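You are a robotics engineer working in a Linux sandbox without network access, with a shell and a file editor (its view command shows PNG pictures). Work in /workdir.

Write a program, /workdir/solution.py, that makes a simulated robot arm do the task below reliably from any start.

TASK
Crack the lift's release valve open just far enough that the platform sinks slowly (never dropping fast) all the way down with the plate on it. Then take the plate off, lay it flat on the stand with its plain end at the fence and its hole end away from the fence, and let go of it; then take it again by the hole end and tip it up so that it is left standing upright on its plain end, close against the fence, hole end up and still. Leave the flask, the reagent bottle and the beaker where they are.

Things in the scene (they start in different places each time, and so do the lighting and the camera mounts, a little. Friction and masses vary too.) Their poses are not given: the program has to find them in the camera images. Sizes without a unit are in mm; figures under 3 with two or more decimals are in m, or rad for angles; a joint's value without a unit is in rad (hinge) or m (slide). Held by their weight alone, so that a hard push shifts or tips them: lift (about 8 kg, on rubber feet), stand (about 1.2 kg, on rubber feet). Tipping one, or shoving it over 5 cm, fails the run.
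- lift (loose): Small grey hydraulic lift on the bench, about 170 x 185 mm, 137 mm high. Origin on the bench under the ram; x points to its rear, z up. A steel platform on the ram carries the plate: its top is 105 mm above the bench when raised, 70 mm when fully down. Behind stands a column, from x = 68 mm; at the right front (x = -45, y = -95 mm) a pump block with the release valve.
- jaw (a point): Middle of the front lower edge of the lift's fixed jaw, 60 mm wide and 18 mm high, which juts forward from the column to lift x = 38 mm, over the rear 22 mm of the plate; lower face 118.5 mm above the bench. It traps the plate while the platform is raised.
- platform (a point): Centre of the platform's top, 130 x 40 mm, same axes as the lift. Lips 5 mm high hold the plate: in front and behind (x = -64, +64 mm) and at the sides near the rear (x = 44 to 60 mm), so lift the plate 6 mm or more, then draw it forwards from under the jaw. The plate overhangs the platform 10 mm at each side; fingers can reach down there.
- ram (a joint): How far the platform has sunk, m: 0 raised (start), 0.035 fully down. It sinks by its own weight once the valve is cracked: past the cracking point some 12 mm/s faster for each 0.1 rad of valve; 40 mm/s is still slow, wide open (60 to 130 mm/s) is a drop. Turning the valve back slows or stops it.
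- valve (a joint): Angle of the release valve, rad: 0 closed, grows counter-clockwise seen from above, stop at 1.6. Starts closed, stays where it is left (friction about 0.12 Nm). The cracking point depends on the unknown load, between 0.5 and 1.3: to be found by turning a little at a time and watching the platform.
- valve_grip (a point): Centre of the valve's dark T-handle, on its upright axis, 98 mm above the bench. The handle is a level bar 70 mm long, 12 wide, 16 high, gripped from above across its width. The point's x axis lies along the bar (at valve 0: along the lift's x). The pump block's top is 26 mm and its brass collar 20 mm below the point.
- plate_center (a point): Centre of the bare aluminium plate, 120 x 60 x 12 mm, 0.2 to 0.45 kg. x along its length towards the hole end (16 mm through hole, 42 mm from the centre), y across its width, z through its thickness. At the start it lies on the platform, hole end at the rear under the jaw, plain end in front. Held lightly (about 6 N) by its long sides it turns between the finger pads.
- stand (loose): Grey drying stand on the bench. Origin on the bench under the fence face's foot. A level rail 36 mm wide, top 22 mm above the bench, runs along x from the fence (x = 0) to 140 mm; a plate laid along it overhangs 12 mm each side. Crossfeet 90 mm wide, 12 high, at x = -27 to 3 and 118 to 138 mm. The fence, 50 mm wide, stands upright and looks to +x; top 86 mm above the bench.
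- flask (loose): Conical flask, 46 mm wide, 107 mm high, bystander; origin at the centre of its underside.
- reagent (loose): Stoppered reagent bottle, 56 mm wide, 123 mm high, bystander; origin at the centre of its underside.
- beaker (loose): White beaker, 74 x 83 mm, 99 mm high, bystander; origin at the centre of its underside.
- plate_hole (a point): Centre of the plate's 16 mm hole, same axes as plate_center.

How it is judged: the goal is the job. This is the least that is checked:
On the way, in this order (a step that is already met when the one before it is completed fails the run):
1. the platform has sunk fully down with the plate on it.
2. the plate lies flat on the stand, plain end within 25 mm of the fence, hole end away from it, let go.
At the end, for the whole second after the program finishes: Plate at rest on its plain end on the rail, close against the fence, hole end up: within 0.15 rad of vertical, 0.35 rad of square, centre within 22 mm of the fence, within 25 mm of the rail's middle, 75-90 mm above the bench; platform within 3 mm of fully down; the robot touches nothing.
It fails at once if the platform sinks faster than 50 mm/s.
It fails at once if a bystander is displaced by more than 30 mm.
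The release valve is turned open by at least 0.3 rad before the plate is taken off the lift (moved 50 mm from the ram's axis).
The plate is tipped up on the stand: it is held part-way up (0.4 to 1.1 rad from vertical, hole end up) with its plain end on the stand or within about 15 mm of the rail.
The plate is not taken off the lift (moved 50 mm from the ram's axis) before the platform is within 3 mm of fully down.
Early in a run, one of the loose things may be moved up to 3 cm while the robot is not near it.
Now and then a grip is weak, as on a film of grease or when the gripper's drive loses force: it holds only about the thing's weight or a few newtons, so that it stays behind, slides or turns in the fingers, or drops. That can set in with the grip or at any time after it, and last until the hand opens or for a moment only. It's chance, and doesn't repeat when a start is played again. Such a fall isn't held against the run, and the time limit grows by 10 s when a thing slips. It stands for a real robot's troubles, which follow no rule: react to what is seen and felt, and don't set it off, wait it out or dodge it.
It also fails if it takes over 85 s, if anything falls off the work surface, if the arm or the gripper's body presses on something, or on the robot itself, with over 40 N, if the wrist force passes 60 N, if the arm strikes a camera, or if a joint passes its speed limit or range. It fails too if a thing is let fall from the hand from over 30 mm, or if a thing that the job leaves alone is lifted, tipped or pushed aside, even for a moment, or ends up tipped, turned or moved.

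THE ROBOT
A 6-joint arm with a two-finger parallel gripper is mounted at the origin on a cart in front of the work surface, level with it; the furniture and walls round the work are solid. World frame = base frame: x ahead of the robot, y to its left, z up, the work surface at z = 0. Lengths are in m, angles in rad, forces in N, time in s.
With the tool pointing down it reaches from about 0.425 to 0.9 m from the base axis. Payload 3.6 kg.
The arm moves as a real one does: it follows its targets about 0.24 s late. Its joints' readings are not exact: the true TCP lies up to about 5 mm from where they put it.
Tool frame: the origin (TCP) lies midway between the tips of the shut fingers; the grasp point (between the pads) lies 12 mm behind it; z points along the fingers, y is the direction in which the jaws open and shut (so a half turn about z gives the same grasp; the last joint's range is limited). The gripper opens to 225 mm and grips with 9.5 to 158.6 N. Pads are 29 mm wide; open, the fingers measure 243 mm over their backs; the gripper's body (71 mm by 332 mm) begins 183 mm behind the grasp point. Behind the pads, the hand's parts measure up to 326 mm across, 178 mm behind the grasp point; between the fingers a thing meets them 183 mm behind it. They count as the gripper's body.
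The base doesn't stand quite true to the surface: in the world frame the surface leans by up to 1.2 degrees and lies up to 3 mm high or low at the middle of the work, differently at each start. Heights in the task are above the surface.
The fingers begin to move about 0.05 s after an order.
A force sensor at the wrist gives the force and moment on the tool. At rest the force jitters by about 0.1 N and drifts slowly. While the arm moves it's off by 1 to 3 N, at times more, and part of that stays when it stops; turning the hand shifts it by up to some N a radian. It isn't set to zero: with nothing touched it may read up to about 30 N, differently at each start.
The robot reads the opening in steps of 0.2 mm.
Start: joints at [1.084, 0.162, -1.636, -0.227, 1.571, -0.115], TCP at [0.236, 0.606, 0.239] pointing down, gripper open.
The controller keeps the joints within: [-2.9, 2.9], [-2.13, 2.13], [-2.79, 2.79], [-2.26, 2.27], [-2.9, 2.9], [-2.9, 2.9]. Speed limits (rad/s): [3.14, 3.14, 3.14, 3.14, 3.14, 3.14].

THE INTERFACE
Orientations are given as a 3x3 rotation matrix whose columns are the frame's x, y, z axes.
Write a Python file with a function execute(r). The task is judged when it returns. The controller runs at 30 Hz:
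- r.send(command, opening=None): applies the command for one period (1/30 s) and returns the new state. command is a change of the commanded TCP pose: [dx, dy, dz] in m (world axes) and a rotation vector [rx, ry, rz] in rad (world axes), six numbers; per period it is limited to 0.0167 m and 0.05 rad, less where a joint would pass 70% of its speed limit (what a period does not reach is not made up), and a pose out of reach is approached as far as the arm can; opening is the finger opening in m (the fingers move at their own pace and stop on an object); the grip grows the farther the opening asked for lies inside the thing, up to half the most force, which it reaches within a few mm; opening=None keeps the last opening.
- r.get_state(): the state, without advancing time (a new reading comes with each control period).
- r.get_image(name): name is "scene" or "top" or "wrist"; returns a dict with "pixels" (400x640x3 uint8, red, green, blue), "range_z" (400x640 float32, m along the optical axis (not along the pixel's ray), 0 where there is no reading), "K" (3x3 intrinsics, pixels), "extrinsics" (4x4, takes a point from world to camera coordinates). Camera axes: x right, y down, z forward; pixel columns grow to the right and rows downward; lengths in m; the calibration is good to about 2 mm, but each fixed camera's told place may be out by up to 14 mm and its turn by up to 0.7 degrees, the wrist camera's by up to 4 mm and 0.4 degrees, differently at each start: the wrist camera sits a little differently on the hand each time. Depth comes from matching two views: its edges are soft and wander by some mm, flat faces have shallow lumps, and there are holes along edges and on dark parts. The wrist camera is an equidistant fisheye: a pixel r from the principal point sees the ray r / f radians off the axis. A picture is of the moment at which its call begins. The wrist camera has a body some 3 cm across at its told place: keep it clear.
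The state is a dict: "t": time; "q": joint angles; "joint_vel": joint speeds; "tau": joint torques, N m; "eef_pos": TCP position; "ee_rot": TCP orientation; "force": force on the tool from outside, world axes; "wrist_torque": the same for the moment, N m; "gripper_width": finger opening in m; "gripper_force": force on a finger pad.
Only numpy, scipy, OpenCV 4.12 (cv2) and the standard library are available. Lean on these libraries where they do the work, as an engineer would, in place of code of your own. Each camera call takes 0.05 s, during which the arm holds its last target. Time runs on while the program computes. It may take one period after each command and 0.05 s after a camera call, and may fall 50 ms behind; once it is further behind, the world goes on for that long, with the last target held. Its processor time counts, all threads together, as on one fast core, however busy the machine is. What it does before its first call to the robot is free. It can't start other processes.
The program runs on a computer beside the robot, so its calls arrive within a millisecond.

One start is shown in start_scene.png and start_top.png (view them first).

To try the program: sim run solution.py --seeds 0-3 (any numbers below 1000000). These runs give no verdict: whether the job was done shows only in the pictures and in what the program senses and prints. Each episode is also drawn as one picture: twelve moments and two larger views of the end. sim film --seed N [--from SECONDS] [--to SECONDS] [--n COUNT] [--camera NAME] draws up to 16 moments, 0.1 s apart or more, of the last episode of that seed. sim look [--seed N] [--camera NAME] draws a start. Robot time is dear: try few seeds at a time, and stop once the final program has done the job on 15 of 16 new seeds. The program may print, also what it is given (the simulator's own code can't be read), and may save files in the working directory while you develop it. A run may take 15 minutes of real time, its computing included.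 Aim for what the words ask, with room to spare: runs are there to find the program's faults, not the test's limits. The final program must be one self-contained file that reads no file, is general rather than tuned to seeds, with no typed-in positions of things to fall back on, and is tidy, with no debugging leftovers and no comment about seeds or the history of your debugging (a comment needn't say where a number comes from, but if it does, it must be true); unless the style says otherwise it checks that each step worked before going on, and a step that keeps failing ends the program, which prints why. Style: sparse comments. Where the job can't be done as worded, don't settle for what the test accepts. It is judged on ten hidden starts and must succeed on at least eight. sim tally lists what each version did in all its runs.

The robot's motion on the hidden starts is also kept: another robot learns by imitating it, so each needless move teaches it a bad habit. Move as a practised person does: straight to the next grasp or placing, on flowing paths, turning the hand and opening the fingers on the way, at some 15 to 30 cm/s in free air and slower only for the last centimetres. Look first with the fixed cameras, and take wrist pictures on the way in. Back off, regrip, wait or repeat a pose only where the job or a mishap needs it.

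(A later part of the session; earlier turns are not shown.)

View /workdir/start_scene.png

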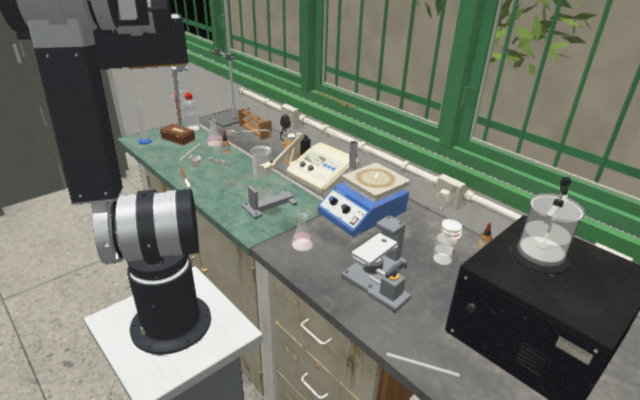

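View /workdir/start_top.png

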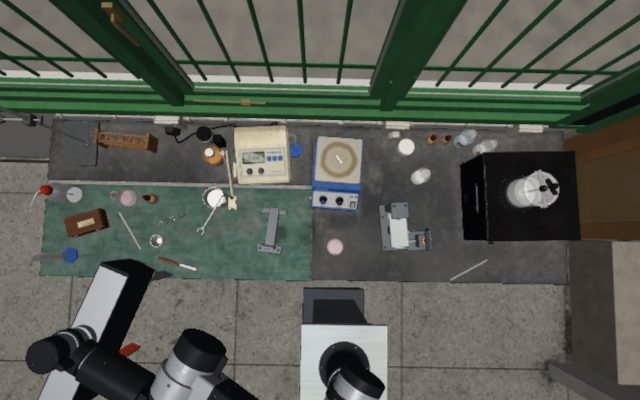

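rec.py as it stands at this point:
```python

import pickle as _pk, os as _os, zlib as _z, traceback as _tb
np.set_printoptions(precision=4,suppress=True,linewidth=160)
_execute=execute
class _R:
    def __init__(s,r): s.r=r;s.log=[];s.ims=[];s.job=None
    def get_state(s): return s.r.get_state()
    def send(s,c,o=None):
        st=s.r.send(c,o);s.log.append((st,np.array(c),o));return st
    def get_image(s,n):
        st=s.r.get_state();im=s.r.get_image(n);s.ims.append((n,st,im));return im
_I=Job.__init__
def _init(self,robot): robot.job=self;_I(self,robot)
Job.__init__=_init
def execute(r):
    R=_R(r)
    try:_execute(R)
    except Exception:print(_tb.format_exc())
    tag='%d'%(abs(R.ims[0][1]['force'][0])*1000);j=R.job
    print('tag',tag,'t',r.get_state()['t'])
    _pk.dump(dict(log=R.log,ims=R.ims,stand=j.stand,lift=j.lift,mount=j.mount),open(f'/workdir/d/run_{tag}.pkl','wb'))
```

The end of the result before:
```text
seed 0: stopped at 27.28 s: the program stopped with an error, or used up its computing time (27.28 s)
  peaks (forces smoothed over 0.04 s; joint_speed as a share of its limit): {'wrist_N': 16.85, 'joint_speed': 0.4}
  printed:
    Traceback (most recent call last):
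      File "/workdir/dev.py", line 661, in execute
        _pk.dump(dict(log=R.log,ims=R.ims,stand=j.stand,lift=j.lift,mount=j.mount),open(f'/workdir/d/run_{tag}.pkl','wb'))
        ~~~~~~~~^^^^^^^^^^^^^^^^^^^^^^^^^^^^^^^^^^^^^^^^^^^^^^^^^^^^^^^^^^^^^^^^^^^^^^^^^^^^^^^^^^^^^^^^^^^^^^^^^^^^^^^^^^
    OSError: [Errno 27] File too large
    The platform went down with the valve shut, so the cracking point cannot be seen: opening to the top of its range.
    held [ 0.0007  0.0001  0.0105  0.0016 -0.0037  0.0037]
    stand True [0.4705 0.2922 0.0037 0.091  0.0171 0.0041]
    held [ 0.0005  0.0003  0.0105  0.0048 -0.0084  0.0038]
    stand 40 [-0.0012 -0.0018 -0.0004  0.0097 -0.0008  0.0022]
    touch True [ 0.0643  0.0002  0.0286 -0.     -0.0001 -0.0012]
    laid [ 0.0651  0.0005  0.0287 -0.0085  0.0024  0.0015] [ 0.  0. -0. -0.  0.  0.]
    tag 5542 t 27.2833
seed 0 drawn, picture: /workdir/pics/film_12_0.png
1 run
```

```bash
cd /workdir; ls -la d | grep run; rm d/run_*; sim film --seed 0 --from 17 --to 27.2 --n 16 --camera scene
```

View /workdir/pics/film_12_0.png

```text
-rw-r--r-- 1 agent agent 67108864 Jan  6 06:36 run_5542.pkl
picture: /workdir/pics/part_0_0.png
```

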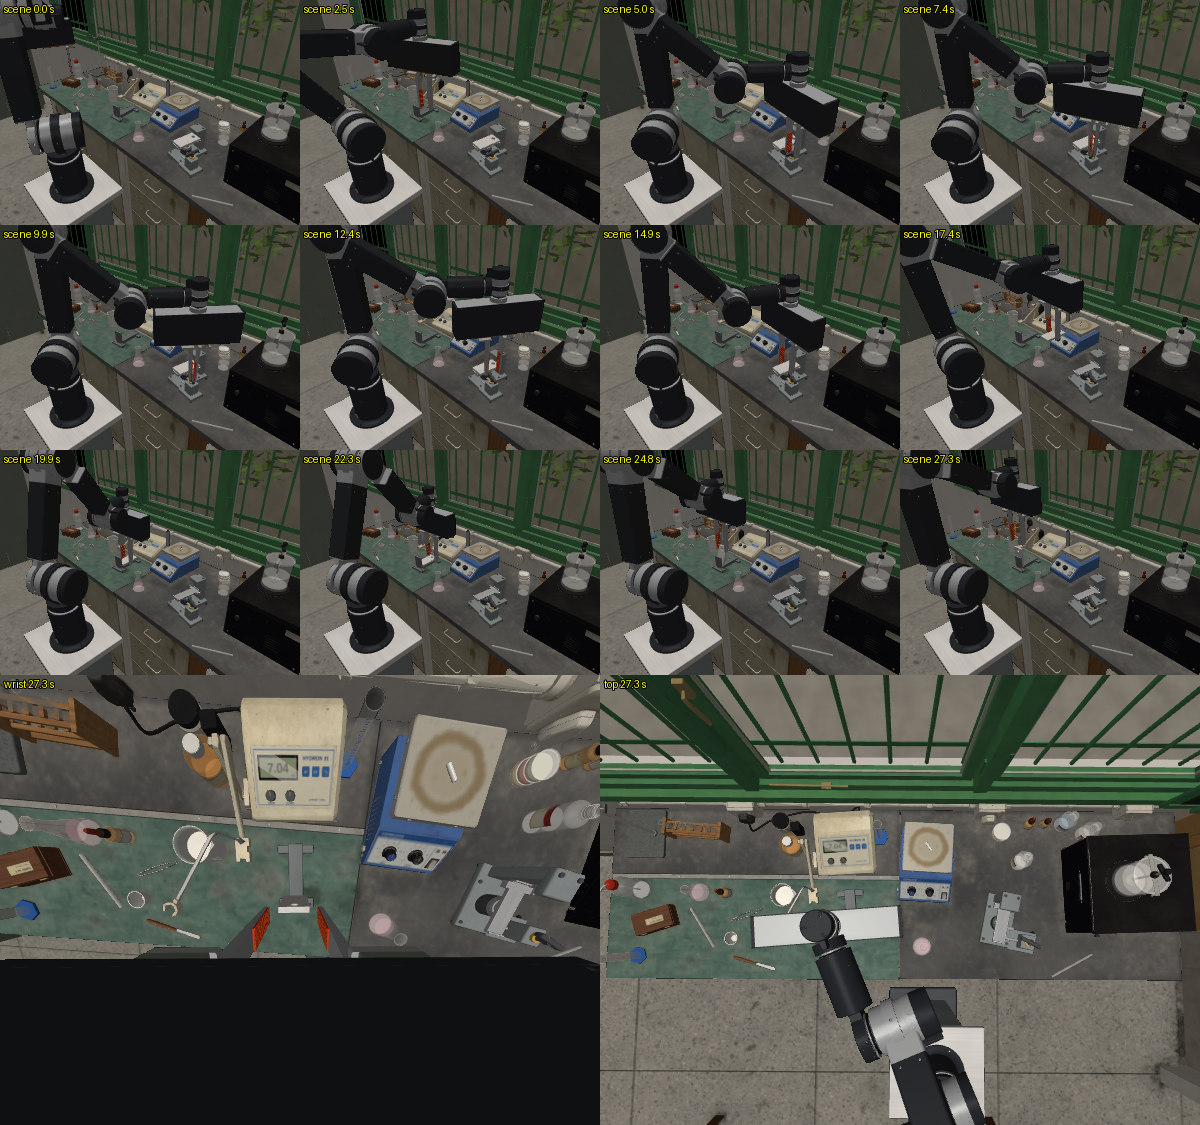

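```bash
cd /workdir; python3 - <<'E'
s=open('rec.py').read()
s=s.replace("ims=R.ims,","ims=R.ims[:4]+R.ims[4:][-28:],")
open('rec.py','w').write(s)
E
cat p1.py p2.py rec.py > dev.py; sim run dev.py --seeds 1; cat > an.py <<'E'
import sys,glob,os,pickle
exec(open('p1.py').read());exec(open('p2.py').read())
np.set_printoptions(precision=1,suppress=True,linewidth=170)
f=f'd/run_{sys.argv[1]}.pkl' if sys.argv[1]!='-' else max(glob.glob('d/run_*'),key=os.path.getmtime)
d=pickle.load(open(f,'rb'));t0,t1,k=float(sys.argv[2]),float(sys.argv[3]),int(sys.argv[4])
F=d[sys.argv[5]] if len(sys.argv)>5 else d['stand']
f0=d['log'][0][0]['force'];last=None
for i,(s,c,o) in enumerate(d['log']):
    v=0 if last is None else np.linalg.norm(s['eef_pos']-last['eef_pos'])/(s['t']-last['t']);last=s
    if t0<=s['t']<=t1 and i%k==0:
        T=relative(F,hand_of(s));print('%.2f'%s['t'],T[:3,3]*1000,'yaw %.2f v %3d'%(yaw_of(T),v*1000),'F',F[:3,:3].T@(s['force']-f0),'w %.1f/%.2f g %.1f'%(s['gripper_width']*1000,(o or 0)*1000,s['gripper_force']))
E
python3 an.py - 0 15 6 lift;  python3 an.py - 15 40 3
```

```text
seed 1: ran (26.87 s, 0.05 s of it while the program computed)
  peaks (forces smoothed over 0.04 s; joint_speed as a share of its limit): {'wrist_N': 15.92, 'joint_speed': 0.39}
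  printed:
    The platform went down with the valve shut, so the cracking point cannot be seen: opening to the top of its range.
    held [ 0.0022  0.0002  0.0105  0.0024 -0.0003  0.0024]
    stand True [ 0.5162 -0.1776 -0.001  -0.0372  0.0028  0.019 ]
    held [ 0.0011  0.0003  0.0104 -0.0033  0.0023  0.0056]
    stand 42 [ 0.0013 -0.0004  0.0014  0.004   0.0003 -0.0016]
    touch True [ 0.0642  0.0002  0.0302 -0.     -0.0002 -0.0012]
    laid [ 0.0647  0.0002  0.0302  0.0021  0.0031 -0.0008] [ 0.  0. -0.  0. -0.  0.]
    tag 1571 t 25.5167
seed 1 drawn, picture: /workdir/pics/film_13_1.png
1 run
0.13 [-150.9  355.3  232.6] yaw 1.02 v   0 F [0. 0. 0.] w 224.9/44.00 g 0.0
0.33 [-150.7  355.   232.7] yaw 1.02 v  10 F [-0.2  2.4  0.9] w 205.8/44.00 g 0.0
0.53 [-146.2  337.2  230.3] yaw 0.97 v 150 F [-1.8  3.7  1.2] w 179.0/44.00 g 0.0
0.73 [-135.   295.8  225.3] yaw 0.87 v 251 F [-0.6  1.9 -2.5] w 152.1/44.00 g 0.0
0.93 [-122.2  244.5  218.6] yaw 0.73 v 275 F [-1.4  0.7 -0.6] w 124.9/44.00 g 0.0
1.13 [-109.1  190.8  211.3] yaw 0.60 v 279 F [-1.7  1.  -0.7] w 98.0/44.00 g 0.0
1.33 [-96.1 136.9 203.8] yaw 0.46 v 280 F [0.7 0.1 1.1] w 71.0/44.00 g 0.0
1.53 [-83.2  82.9 196.3] yaw 0.32 v 280 F [-0.9  1.1  0.3] w 46.3/44.00 g 0.0
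1.78 [-68.1  18.9 187.3] yaw 0.16 v 238 F [-2.2  3.   1. ] w 44.0/44.00 g 0.0
1.98 [-55.6 -33.9 180.7] yaw 0.03 v 264 F [-0.8 -0.6 -0.1] w 44.0/44.00 g 0.0
2.18 [-47.6 -74.5 176.7] yaw -0.01 v 156 F [ 1.6 -1.2 -0.1] w 44.0/44.00 g 0.0
2.43 [-44.  -92.  158.9] yaw -0.01 v 116 F [-1.2 -1.3  1.3] w 44.0/44.00 g 0.0
2.63 [-44.  -94.  136.5] yaw -0.00 v  84 F [-0.5  0.1 -0.6] w 44.0/44.00 g 0.0
2.83 [-44.  -94.6 122.8] yaw -0.00 v  73 F [-0.3  0.   0.9] w 44.0/44.00 g 0.0
3.03 [-44.2 -94.8 105.9] yaw -0.00 v  84 F [-0.  -0.2 -0.4] w 44.0/44.00 g 0.0
3.23 [-44.6 -94.9  93.8] yaw -0.00 v  38 F [-0.1  0.2 -1.3] w 44.0/44.00 g 0.0
3.43 [-44.6 -95.2  90.4] yaw -0.00 v   8 F [-0.6  0.1  0.1] w 44.0/8.00 g 0.0
3.63 [-44.6 -95.2  89.8] yaw -0.00 v   1 F [-0.3  0.6 -0. ] w 25.0/8.00 g 0.0
3.83 [-44.6 -95.6  89.6] yaw -0.00 v   0 F [-0.6  0.5  0.9] w 12.1/8.00 g 79.3
4.08 [-44.6 -95.6  89.7] yaw -0.00 v   0 F [-0.7  0.5  1. ] w 12.1/8.00 g 79.3
4.28 [-44.6 -95.6  89.6] yaw 0.03 v   0 F [-0.5  0.6  0.9] w 12.1/8.00 g 79.3
4.53 [-44.6 -95.6  89.6] yaw 0.21 v   0 F [0.3 0.8 1.1] w 12.1/8.00 g 79.3
4.78 [-44.6 -95.6  89.7] yaw 0.39 v   0 F [0.  1.  0.7] w 12.1/8.00 g 79.3
5.03 [-44.6 -95.6  89.7] yaw 0.46 v   0 F [-0.1  1.3  1. ] w 12.1/8.00 g 79.3
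5.28 [-44.6 -95.6  89.7] yaw 0.52 v   0 F [-0.1  0.4  0.6] w 12.1/8.00 g 79.3
5.53 [-44.6 -95.5  89.7] yaw 0.56 v   0 F [ 0.2 -1.7  1.4] w 12.1/8.00 g 79.3
5.83 [-44.6 -95.5  89.6] yaw 0.62 v   0 F [-0.1 -3.9  1.4] w 12.1/8.00 g 79.3
6.08 [-44.5 -95.5  89.6] yaw 0.66 v   0 F [-6.  -5.9 10.5] w 12.1/8.00 g 79.3
6.33 [-44.5 -95.4  89.6] yaw 0.71 v   0 F [-6.8 -5.2  9.9] w 12.1/8.00 g 79.3
6.58 [-44.5 -95.4  89.6] yaw 0.76 v   0 F [-6.5 -5.2 10.5] w 12.1/8.00 g 79.3
6.83 [-44.6 -95.4  89.5] yaw 0.80 v   0 F [-6.5 -4.9  9.7] w 12.1/8.00 g 79.3
7.13 [-44.5 -95.4  89.6] yaw 0.86 v   0 F [-6.9 -4.7 11. ] w 12.1/8.00 g 79.3
7.38 [-44.6 -95.4  89.5] yaw 0.90 v   0 F [-7.  -5.2 11. ] w 12.1/8.00 g 79.3
7.63 [-44.6 -95.4  89.5] yaw 0.95 v   0 F [-6.8 -4.9 10.8] w 12.1/8.00 g 79.3
7.88 [-44.6 -95.4  89.5] yaw 1.00 v   0 F [-6.7 -5.7 10.9] w 12.1/8.00 g 79.3
8.13 [-44.6 -95.4  89.5] yaw 1.04 v   0 F [-6.7 -5.5 11.3] w 12.1/8.00 g 79.3
8.43 [-44.6 -95.4  89.5] yaw 1.10 v   0 F [-7.1 -5.3 11.1] w 12.1/8.00 g 79.3
8.68 [-44.6 -95.4  89.5] yaw 1.14 v   0 F [-7.2 -5.4 11. ] w 12.1/8.00 g 79.3
8.93 [-44.6 -95.4  89.5] yaw 1.19 v   0 F [-7.7 -5.1 10.9] w 12.1/8.00 g 79.3
9.18 [-44.6 -95.4  89.5] yaw 1.24 v   0 F [-7.3 -5.2 11.7] w 12.1/8.00 g 79.3
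9.43 [-44.6 -95.4  89.5] yaw 1.28 v   0 F [-7.7 -5.  11.6] w 12.1/8.00 g 79.3
9.63 [-44.6 -95.4  89.5] yaw 1.31 v   0 F [-7.8 -4.9 11.7] w 12.1/8.00 g 79.3
9.83 [-44.7 -93.8  89.5] yaw 1.32 v   5 F [0.3 0.3 0.8] w 22.5/44.00 g 0.0
10.03 [-44.7 -93.8  89.5] yaw 1.32 v   0 F [ 0.1  0.1 -0.2] w 42.9/44.00 g 0.0
10.23 [-49.4 -94.1  95.5] yaw 1.32 v 101 F [ 0.4 -0.1  0.1] w 44.0/44.00 g 0.0
10.43 [-47.9 -93.8 115.6] yaw 1.32 v  74 F [ 0.4 -0.8  1.3] w 44.0/44.00 g 0.0
10.63 [-44.9 -90.6 125. ] yaw 1.28 v  44 F [ 0.7 -0.7 -1.2] w 44.0/44.00 g 0.0
10.83 [-40.5 -80.8 128.1] yaw 1.14 v  63 F [-1.   1.5  0.9] w 44.0/44.00 g 0.0
11.03 [-35.5 -66.8 126.1] yaw 0.94 v  83 F [-1.  -1.1  1.2] w 47.0/82.00 g 0.0
11.23 [-28.1 -51.5 125. ] yaw 0.72 v  86 F [0.1 0.6 0.5] w 71.9/82.00 g 0.0
11.43 [-20.6 -35.9 123.7] yaw 0.50 v  86 F [-1.1 -1.  -1.2] w 81.8/82.00 g 0.0
11.63 [-13.1 -20.4 122.5] yaw 0.29 v  84 F [-1.6 -0.2 -0.1] w 82.0/82.00 g 0.0
11.88 [ -6.1  -5.8 121.2] yaw 0.08 v  44 F [-0.6  1.3  0.8] w 82.0/82.00 g 0.0
12.08 [ -3.3  -1.4 120.8] yaw 0.02 v  23 F [-0.1  0.2 -0.3] w 82.0/82.00 g 0.0
12.28 [  3.8   1.1 117.6] yaw 0.01 v  59 F [0.6 0.3 3. ] w 82.0/82.00 g 0.0
12.48 [ 3.2  0.9 95.7] yaw 0.00 v 119 F [-1.3  0.6  0.2] w 82.0/82.00 g 0.0
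12.68 [ 2.5  0.6 76.5] yaw 0.00 v  70 F [-0.6  0.1 -0. ] w 82.0/82.00 g 0.0
12.88 [ 0.7  0.2 68.6] yaw 0.00 v  21 F [-0.3 -0.  -0.3] w 82.0/82.00 g 0.0
13.08 [-0.1 -0.  66.7] yaw 0.00 v   5 F [-0.5  0.3 -0. ] w 82.0/82.00 g 0.0
13.28 [-0.4 -0.1 66.2] yaw 0.00 v   2 F [-0.5  0.5  0.3] w 71.6/54.00 g 0.0
13.48 [-0.5 -0.2 66.1] yaw 0.00 v   0 F [-0.4 -0.4  0.7] w 59.5/54.00 g 79.3
13.68 [-0.5 -0.2 66.1] yaw 0.00 v   0 F [-0.3 -0.3  0.7] w 59.5/54.00 g 79.3
13.88 [-2.6 -1.1 67.1] yaw 0.00 v  34 F [14.6  0.5 -5.4] w 59.5/54.00 g 79.3
14.08 [-7.3 -1.9 74.1] yaw 0.00 v  50 F [-0.3 -0.6 -5.3] w 59.5/54.00 g 79.3
14.33 [-20.7  -0.3  84.6] yaw 0.00 v 106 F [-0.9  0.  -2.5] w 59.5/54.00 g 79.3
14.53 [-36.4  -0.8  87.7] yaw 0.00 v  66 F [ 1.7  1.7 -2.5] w 59.5/54.00 g 79.3
14.73 [-45.5  -2.2 106.3] yaw 0.00 v 155 F [-1.4  0.1 -3.7] w 59.5/54.00 g 79.3
14.93 [-45.7  -4.9 131.9] yaw -0.00 v  98 F [-1.7  2.2 -2. ] w 59.5/54.00 g 79.3
15.03 [-127.8  434.9  136.8] yaw 0.22 v 136 F [-1.5  1.3 -2.3] w 59.5/54.00 g 79.3
15.13 [-119.8  419.6  140.3] yaw 0.21 v 195 F [-2.1  0.9 -3.8] w 59.5/54.00 g 79.3
15.23 [-108.5  400.1  143.7] yaw 0.20 v 241 F [-1.7  1.3 -3.9] w 59.5/54.00 g 79.3
15.33 [-96.6 377.4 145.8] yaw 0.19 v 262 F [-0.1  0.  -2.9] w 59.5/54.00 g 79.3
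15.43 [-86.2 352.7 145.6] yaw 0.18 v 271 F [-1.6 -0.6 -1.7] w 59.5/54.00 g 79.3
15.53 [-76.1 327.2 145.5] yaw 0.17 v 274 F [-0.7  1.  -3. ] w 59.5/54.00 g 79.3
15.63 [-67.5 301.5 145.1] yaw 0.15 v 270 F [-1.7 -0.4 -3.2] w 59.5/54.00 g 79.3
15.73 [-60.9 275.6 141.6] yaw 0.14 v 268 F [-2.   1.2 -6.1] w 59.5/54.00 g 79.3
15.83 [-51.3 250.2 140.4] yaw 0.13 v 274 F [-0.4 -0.6 -4. ] w 59.5/54.00 g 79.3
15.93 [-40.5 224.9 140.2] yaw 0.12 v 275 F [-0.2  0.4 -2.3] w 59.5/54.00 g 79.3
16.08 [-24.6 187.5 139.8] yaw 0.10 v 257 F [-0.3 -4.2 -4.7] w 59.5/54.00 g 79.3
16.18 [-15.4 165.  139.4] yaw 0.09 v 257 F [-3.6  3.5 -3.2] w 59.5/54.00 g 79.3
16.28 [ -3.5 138.4 139.3] yaw 0.08 v 302 F [-1.2  1.4 -4. ] w 59.5/54.00 g 79.3
16.38 [ 10.4 109.5 139.9] yaw 0.07 v 329 F [-1.3  1.1 -3.6] w 59.5/54.00 g 79.3
16.48 [ 28.   79.5 142.5] yaw 0.05 v 356 F [-2.2 -0.7 -4.6] w 59.5/54.00 g 79.3
16.58 [ 44.9  51.3 145.3] yaw 0.03 v 306 F [-0.1 -2.1 -3.4] w 59.5/54.00 g 79.3
16.68 [ 57.3  29.5 145.8] yaw 0.01 v 221 F [ 1.4 -2.7 -1. ] w 59.5/54.00 g 79.3
16.78 [ 63.1  16.1 140.8] yaw 0.00 v 137 F [-0.5 -1.4 -2.1] w 59.5/54.00 g 79.3
16.88 [ 68.8   7.7 131.8] yaw 0.00 v 138 F [ 1.  -1.6 -1.4] w 59.5/54.00 g 79.3
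16.98 [ 74.4   2.9 119. ] yaw -0.00 v 172 F [-0.5 -1.1  1.1] w 59.5/54.00 g 79.3
17.13 [75.2  1.3 88.5] yaw -0.00 v 200 F [-0.8  0.7 -5.7] w 59.5/54.00 g 79.3
17.23 [75.5  1.  70.8] yaw -0.00 v 172 F [-0.  -0.5 -5. ] w 59.5/54.00 g 79.3
17.33 [75.1  1.  56.3] yaw -0.00 v 127 F [-0.7 -1.  -6.5] w 59.5/54.00 g 79.3
17.43 [74.3  0.9 46.8] yaw -0.00 v  83 F [-0.4 -0.2 -3.9] w 59.5/54.00 g 79.3
17.53 [72.1  0.4 39.1] yaw -0.00 v  81 F [ 0.2  0.7 -3.4] w 59.5/54.00 g 79.3
17.63 [68.9  0.2 32. ] yaw 0.00 v  74 F [-1.2 -0.2 -3.9] w 59.5/54.00 g 79.3
17.73 [66.1  0.2 26.6] yaw 0.00 v  51 F [-0.6  0.8 -3.9] w 59.5/54.00 g 79.3
17.83 [64.5  0.1 23.6] yaw 0.00 v  26 F [-0.9  0.5 -3.5] w 59.5/54.00 g 79.3
17.93 [63.8 -0.  22.3] yaw 0.00 v  11 F [-0.6  0.5 -3.3] w 59.5/54.00 g 79.3
18.03 [63.5 -0.1 21.7] yaw 0.00 v   4 F [-0.8  0.2 -3.2] w 59.5/54.00 g 79.3
18.13 [63.3 -0.1 21.4] yaw 0.00 v   2 F [-0.8  0.1 -3.1] w 59.5/54.00 g 79.3
18.23 [63.3 -0.1 21.1] yaw 0.00 v   2 F [-0.7 -0.2 -2.9] w 59.5/54.00 g 79.3
18.33 [63.2 -0.1 20.8] yaw 0.00 v   4 F [-0.4 -0.2 -3. ] w 59.5/54.00 g 79.3
18.43 [63.2 -0.1 20. ] yaw 0.00 v   8 F [-0.7 -0.1 -2.9] w 59.5/54.00 g 79.3
18.53 [64.  -0.4 19.7] yaw 0.00 v  11 F [0.3 0.9 3. ] w 60.1/82.00 g 0.2
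18.63 [63.6 -0.2 19.1] yaw 0.00 v   2 F [-0.9 -0.5 -0.3] w 69.9/82.00 g 0.0
18.73 [63.6 -0.2 19.1] yaw 0.00 v   0 F [-0.5 -0.1 -0.1] w 80.0/82.00 g 0.0
18.83 [63.6 -0.2 19.1] yaw 0.00 v   0 F [-0.8  0.1 -0.1] w 81.7/82.00 g 0.0
18.93 [63.7 -0.2 19. ] yaw 0.00 v   3 F [-1.8  0.6  0.8] w 82.0/82.00 g 0.0
19.03 [67.1 -1.  18.5] yaw 0.00 v  61 F [-3.1 -0.2 -0.3] w 82.0/82.00 g 0.0
19.13 [76.8 -1.5 19. ] yaw 0.00 v 109 F [-1.8 -1.4 -0.4] w 82.0/82.00 g 0.0
19.28 [93.1 -1.3 19.1] yaw 0.00 v 104 F [ 1.2 -0.2 -0.7] w 82.0/82.00 g 0.0
19.38 [100.9  -0.9  19.1] yaw 0.00 v  67 F [ 0.9  0.1 -0.1] w 79.0/62.00 g 0.0
19.48 [105.6  -0.5  19.1] yaw 0.00 v  36 F [-0.2 -0.2 -0.2] w 67.4/62.00 g 0.0
19.58 [107.8  -0.4  19.3] yaw 0.00 v  16 F [-0.4 -0.2 -0.2] w 62.6/62.00 g 0.0
19.68 [108.7  -0.5  19.5] yaw 0.00 v   7 F [-1.2 -0.2 -0. ] w 62.2/62.00 g 0.0
19.78 [109.1  -0.6  19.7] yaw 0.00 v   3 F [-1.  -0.9  0. ] w 62.0/62.00 g 0.0
19.88 [109.5  -0.1  19.7] yaw 0.00 v   5 F [-0.7 -0.2 -0.2] w 62.0/61.90 g 0.0
19.98 [109.6   0.2  19.8] yaw 0.00 v   2 F [-1.  -0.1 -0.1] w 61.8/61.60 g 0.0
20.08 [109.7   0.3  19.8] yaw 0.00 v   1 F [-1.  -0.2 -0.2] w 61.5/61.30 g 0.0
20.18 [109.8   0.4  19.8] yaw 0.00 v   0 F [-1.  -0.7 -0.3] w 61.2/61.00 g 0.2
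20.28 [109.8   0.4  19.8] yaw 0.00 v   0 F [-0.8 -0.7 -0.6] w 60.9/60.70 g 0.2
20.38 [109.8   0.4  19.8] yaw 0.00 v   0 F [-0.5 -0.5 -0.5] w 60.6/60.40 g 0.2
20.48 [109.8   0.4  19.8] yaw 0.00 v   0 F [-0.7 -0.6 -0.7] w 60.3/60.10 g 0.2
20.58 [109.8   0.4  19.8] yaw 0.00 v   0 F [-0.9 -0.6 -0.7] w 60.1/59.80 g 3.7
20.68 [109.9   0.6  19.8] yaw 0.00 v   3 F [-1.1 -0.9 -0.2] w 60.0/59.82 g 8.9
20.78 [109.9   0.6  19.8] yaw 0.00 v   0 F [-1.1 -0.9 -0.3] w 60.0/59.85 g 8.0
20.88 [109.9   0.6  19.8] yaw 0.00 v   0 F [-1.1 -0.8 -0.3] w 60.0/59.87 g 7.3
20.98 [109.9   0.6  19.8] yaw 0.00 v   0 F [-1.2 -0.8 -0.2] w 60.0/59.88 g 6.8
21.08 [109.9   0.6  19.8] yaw 0.00 v   0 F [-1.2 -0.7 -0.3] w 60.0/59.89 g 6.5
21.23 [109.6   0.7  19.7] yaw 0.00 v   2 F [ 0.2 -0.7  2. ] w 60.0/59.89 g 6.3
21.33 [108.8   1.   19.9] yaw 0.00 v  18 F [ 0.3 -0.1 -3.2] w 60.0/59.90 g 6.1
21.43 [107.4   1.5  23.6] yaw 0.00 v  58 F [-0.7 -0.1 -3.7] w 60.0/59.89 g 4.4
21.58 [107.8   1.3  36. ] yaw 0.00 v  87 F [-1.2 -0.4 -2.2] w 60.0/59.87 g 4.3
21.68 [107.1   1.5  43.9] yaw 0.00 v  79 F [ 0.2 -0.2 -2.4] w 60.0/59.86 g 4.8
21.78 [105.3   2.2  52.2] yaw 0.00 v  86 F [-0.3 -0.1 -2.6] w 60.0/59.84 g 5.3
21.93 [101.4   2.8  64. ] yaw 0.00 v  82 F [-0.5  0.6 -2.7] w 60.0/59.84 g 5.6
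22.03 [98.2  2.1 70.9] yaw 0.00 v  78 F [-0.5  0.4 -4.1] w 60.0/59.83 g 5.7
22.13 [95.2  1.  79.1] yaw 0.00 v  90 F [-0.3  0.4 -3.7] w 60.0/59.83 g 5.8
22.28 [89.9 -0.6 90.9] yaw 0.00 v  84 F [ 0.1 -0.3 -0.7] w 60.0/59.83 g 5.8
22.38 [83.4 -0.3 94.9] yaw 0.00 v  80 F [-0.1 -0.2 -3. ] w 60.0/59.83 g 5.9
22.48 [76.1  0.1 99.1] yaw 0.00 v  84 F [-0.4 -0.7 -2.3] w 60.0/59.83 g 5.9
22.63 [ 65.4   0.3 105.5] yaw 0.00 v  81 F [-0.  -0.6 -0.4] w 60.0/59.82 g 5.9
22.73 [ 59.1   0.3 109.2] yaw 0.00 v  76 F [ 2.4 -0.9  0.6] w 60.0/59.82 g 5.9
22.83 [ 51.6   0.3 112.7] yaw 0.00 v  83 F [2.6 0.5 3.3] w 60.0/59.82 g 5.9
22.98 [ 39.8   0.3 116.5] yaw 0.00 v  82 F [ 2.6 -0.1  6.7] w 60.0/59.82 g 6.0
23.08 [ 32.4   0.3 118.1] yaw 0.00 v  77 F [2.7 0.8 5.5] w 60.0/59.82 g 6.0
23.18 [ 24.6   0.3 119.3] yaw 0.00 v  77 F [2.  0.1 6.8] w 60.0/59.82 g 6.0
23.33 [ 15.    0.4 119.8] yaw 0.00 v  58 F [-0.9 -0.2  7.7] w 60.0/59.82 g 6.0
23.43 [ 11.2   0.5 119.8] yaw 0.00 v  31 F [-0.1 -0.2  8. ] w 60.0/59.82 g 6.2
23.53 [  9.1   0.5 119.7] yaw 0.00 v  16 F [-0.1 -0.9  8.1] w 60.0/59.82 g 6.2
23.68 [  7.9   0.6 119.7] yaw 0.00 v   6 F [ 0.  -0.8  8.6] w 60.0/59.83 g 6.1
23.78 [  7.6   0.6 119.7] yaw 0.00 v   1 F [ 0.2 -0.8  8.8] w 60.0/59.83 g 6.1
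23.88 [  7.5   0.6 119.7] yaw 0.00 v   0 F [ 0.2 -0.9  8.8] w 60.0/59.83 g 6.1
23.98 [  7.4   0.6 119.7] yaw 0.00 v   0 F [ 0.2 -0.8  8.8] w 60.0/59.83 g 6.1
24.08 [  7.4   0.6 119.7] yaw 0.00 v   0 F [ 0.3 -0.9  8.8] w 60.0/59.83 g 6.0
24.23 [  7.3   0.7 119.5] yaw 0.00 v   5 F [ 0.4 -0.   0.9] w 60.4/82.00 g 0.0
24.33 [  6.6   1.  118.8] yaw 0.00 v   4 F [-0.7 -0.5 -0.1] w 70.4/82.00 g 0.0
24.43 [  6.5   1.  118.8] yaw 0.00 v   0 F [-0.6  0.1 -0.1] w 80.1/82.00 g 0.0
24.53 [  6.5   1.  118.8] yaw 0.00 v   0 F [-0.7  0.1 -0. ] w 81.8/82.00 g 0.0
24.63 [  3.9   2.2 118.1] yaw 0.00 v  45 F [-1.9  0.5 -3.4] w 82.0/82.00 g 0.0
24.73 [  2.5   2.8 124.1] yaw 0.00 v  99 F [ 0.1  0.8 -2.5] w 82.0/82.00 g 0.0
24.83 [  3.4   2.3 137.3] yaw 0.00 v 141 F [-0.4  0.5 -1.3] w 82.0/82.00 g 0.0
24.93 [  3.6   2.1 151.6] yaw 0.00 v 140 F [-0.   0.1  0.5] w 82.0/82.00 g 0.0
25.03 [  3.7   2.  163.2] yaw 0.00 v 100 F [-0.4 -0.1  0.9] w 82.0/82.00 g 0.0
25.13 [  4.1   1.7 170.5] yaw 0.00 v  62 F [0.1 0.6 1.1] w 82.0/82.00 g 0.0
25.23 [  4.8   1.4 174.6] yaw 0.00 v  32 F [-0.6 -0.1  0.9] w 82.0/82.00 g 0.0
25.33 [  5.2   1.2 176.5] yaw 0.00 v  15 F [-0.6  0.2  0.1] w 82.0/82.00 g 0.0
25.43 [  5.4   0.7 177.5] yaw 0.00 v   8 F [-0.8 -0.1  0.2] w 82.0/82.00 g 0.0
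```

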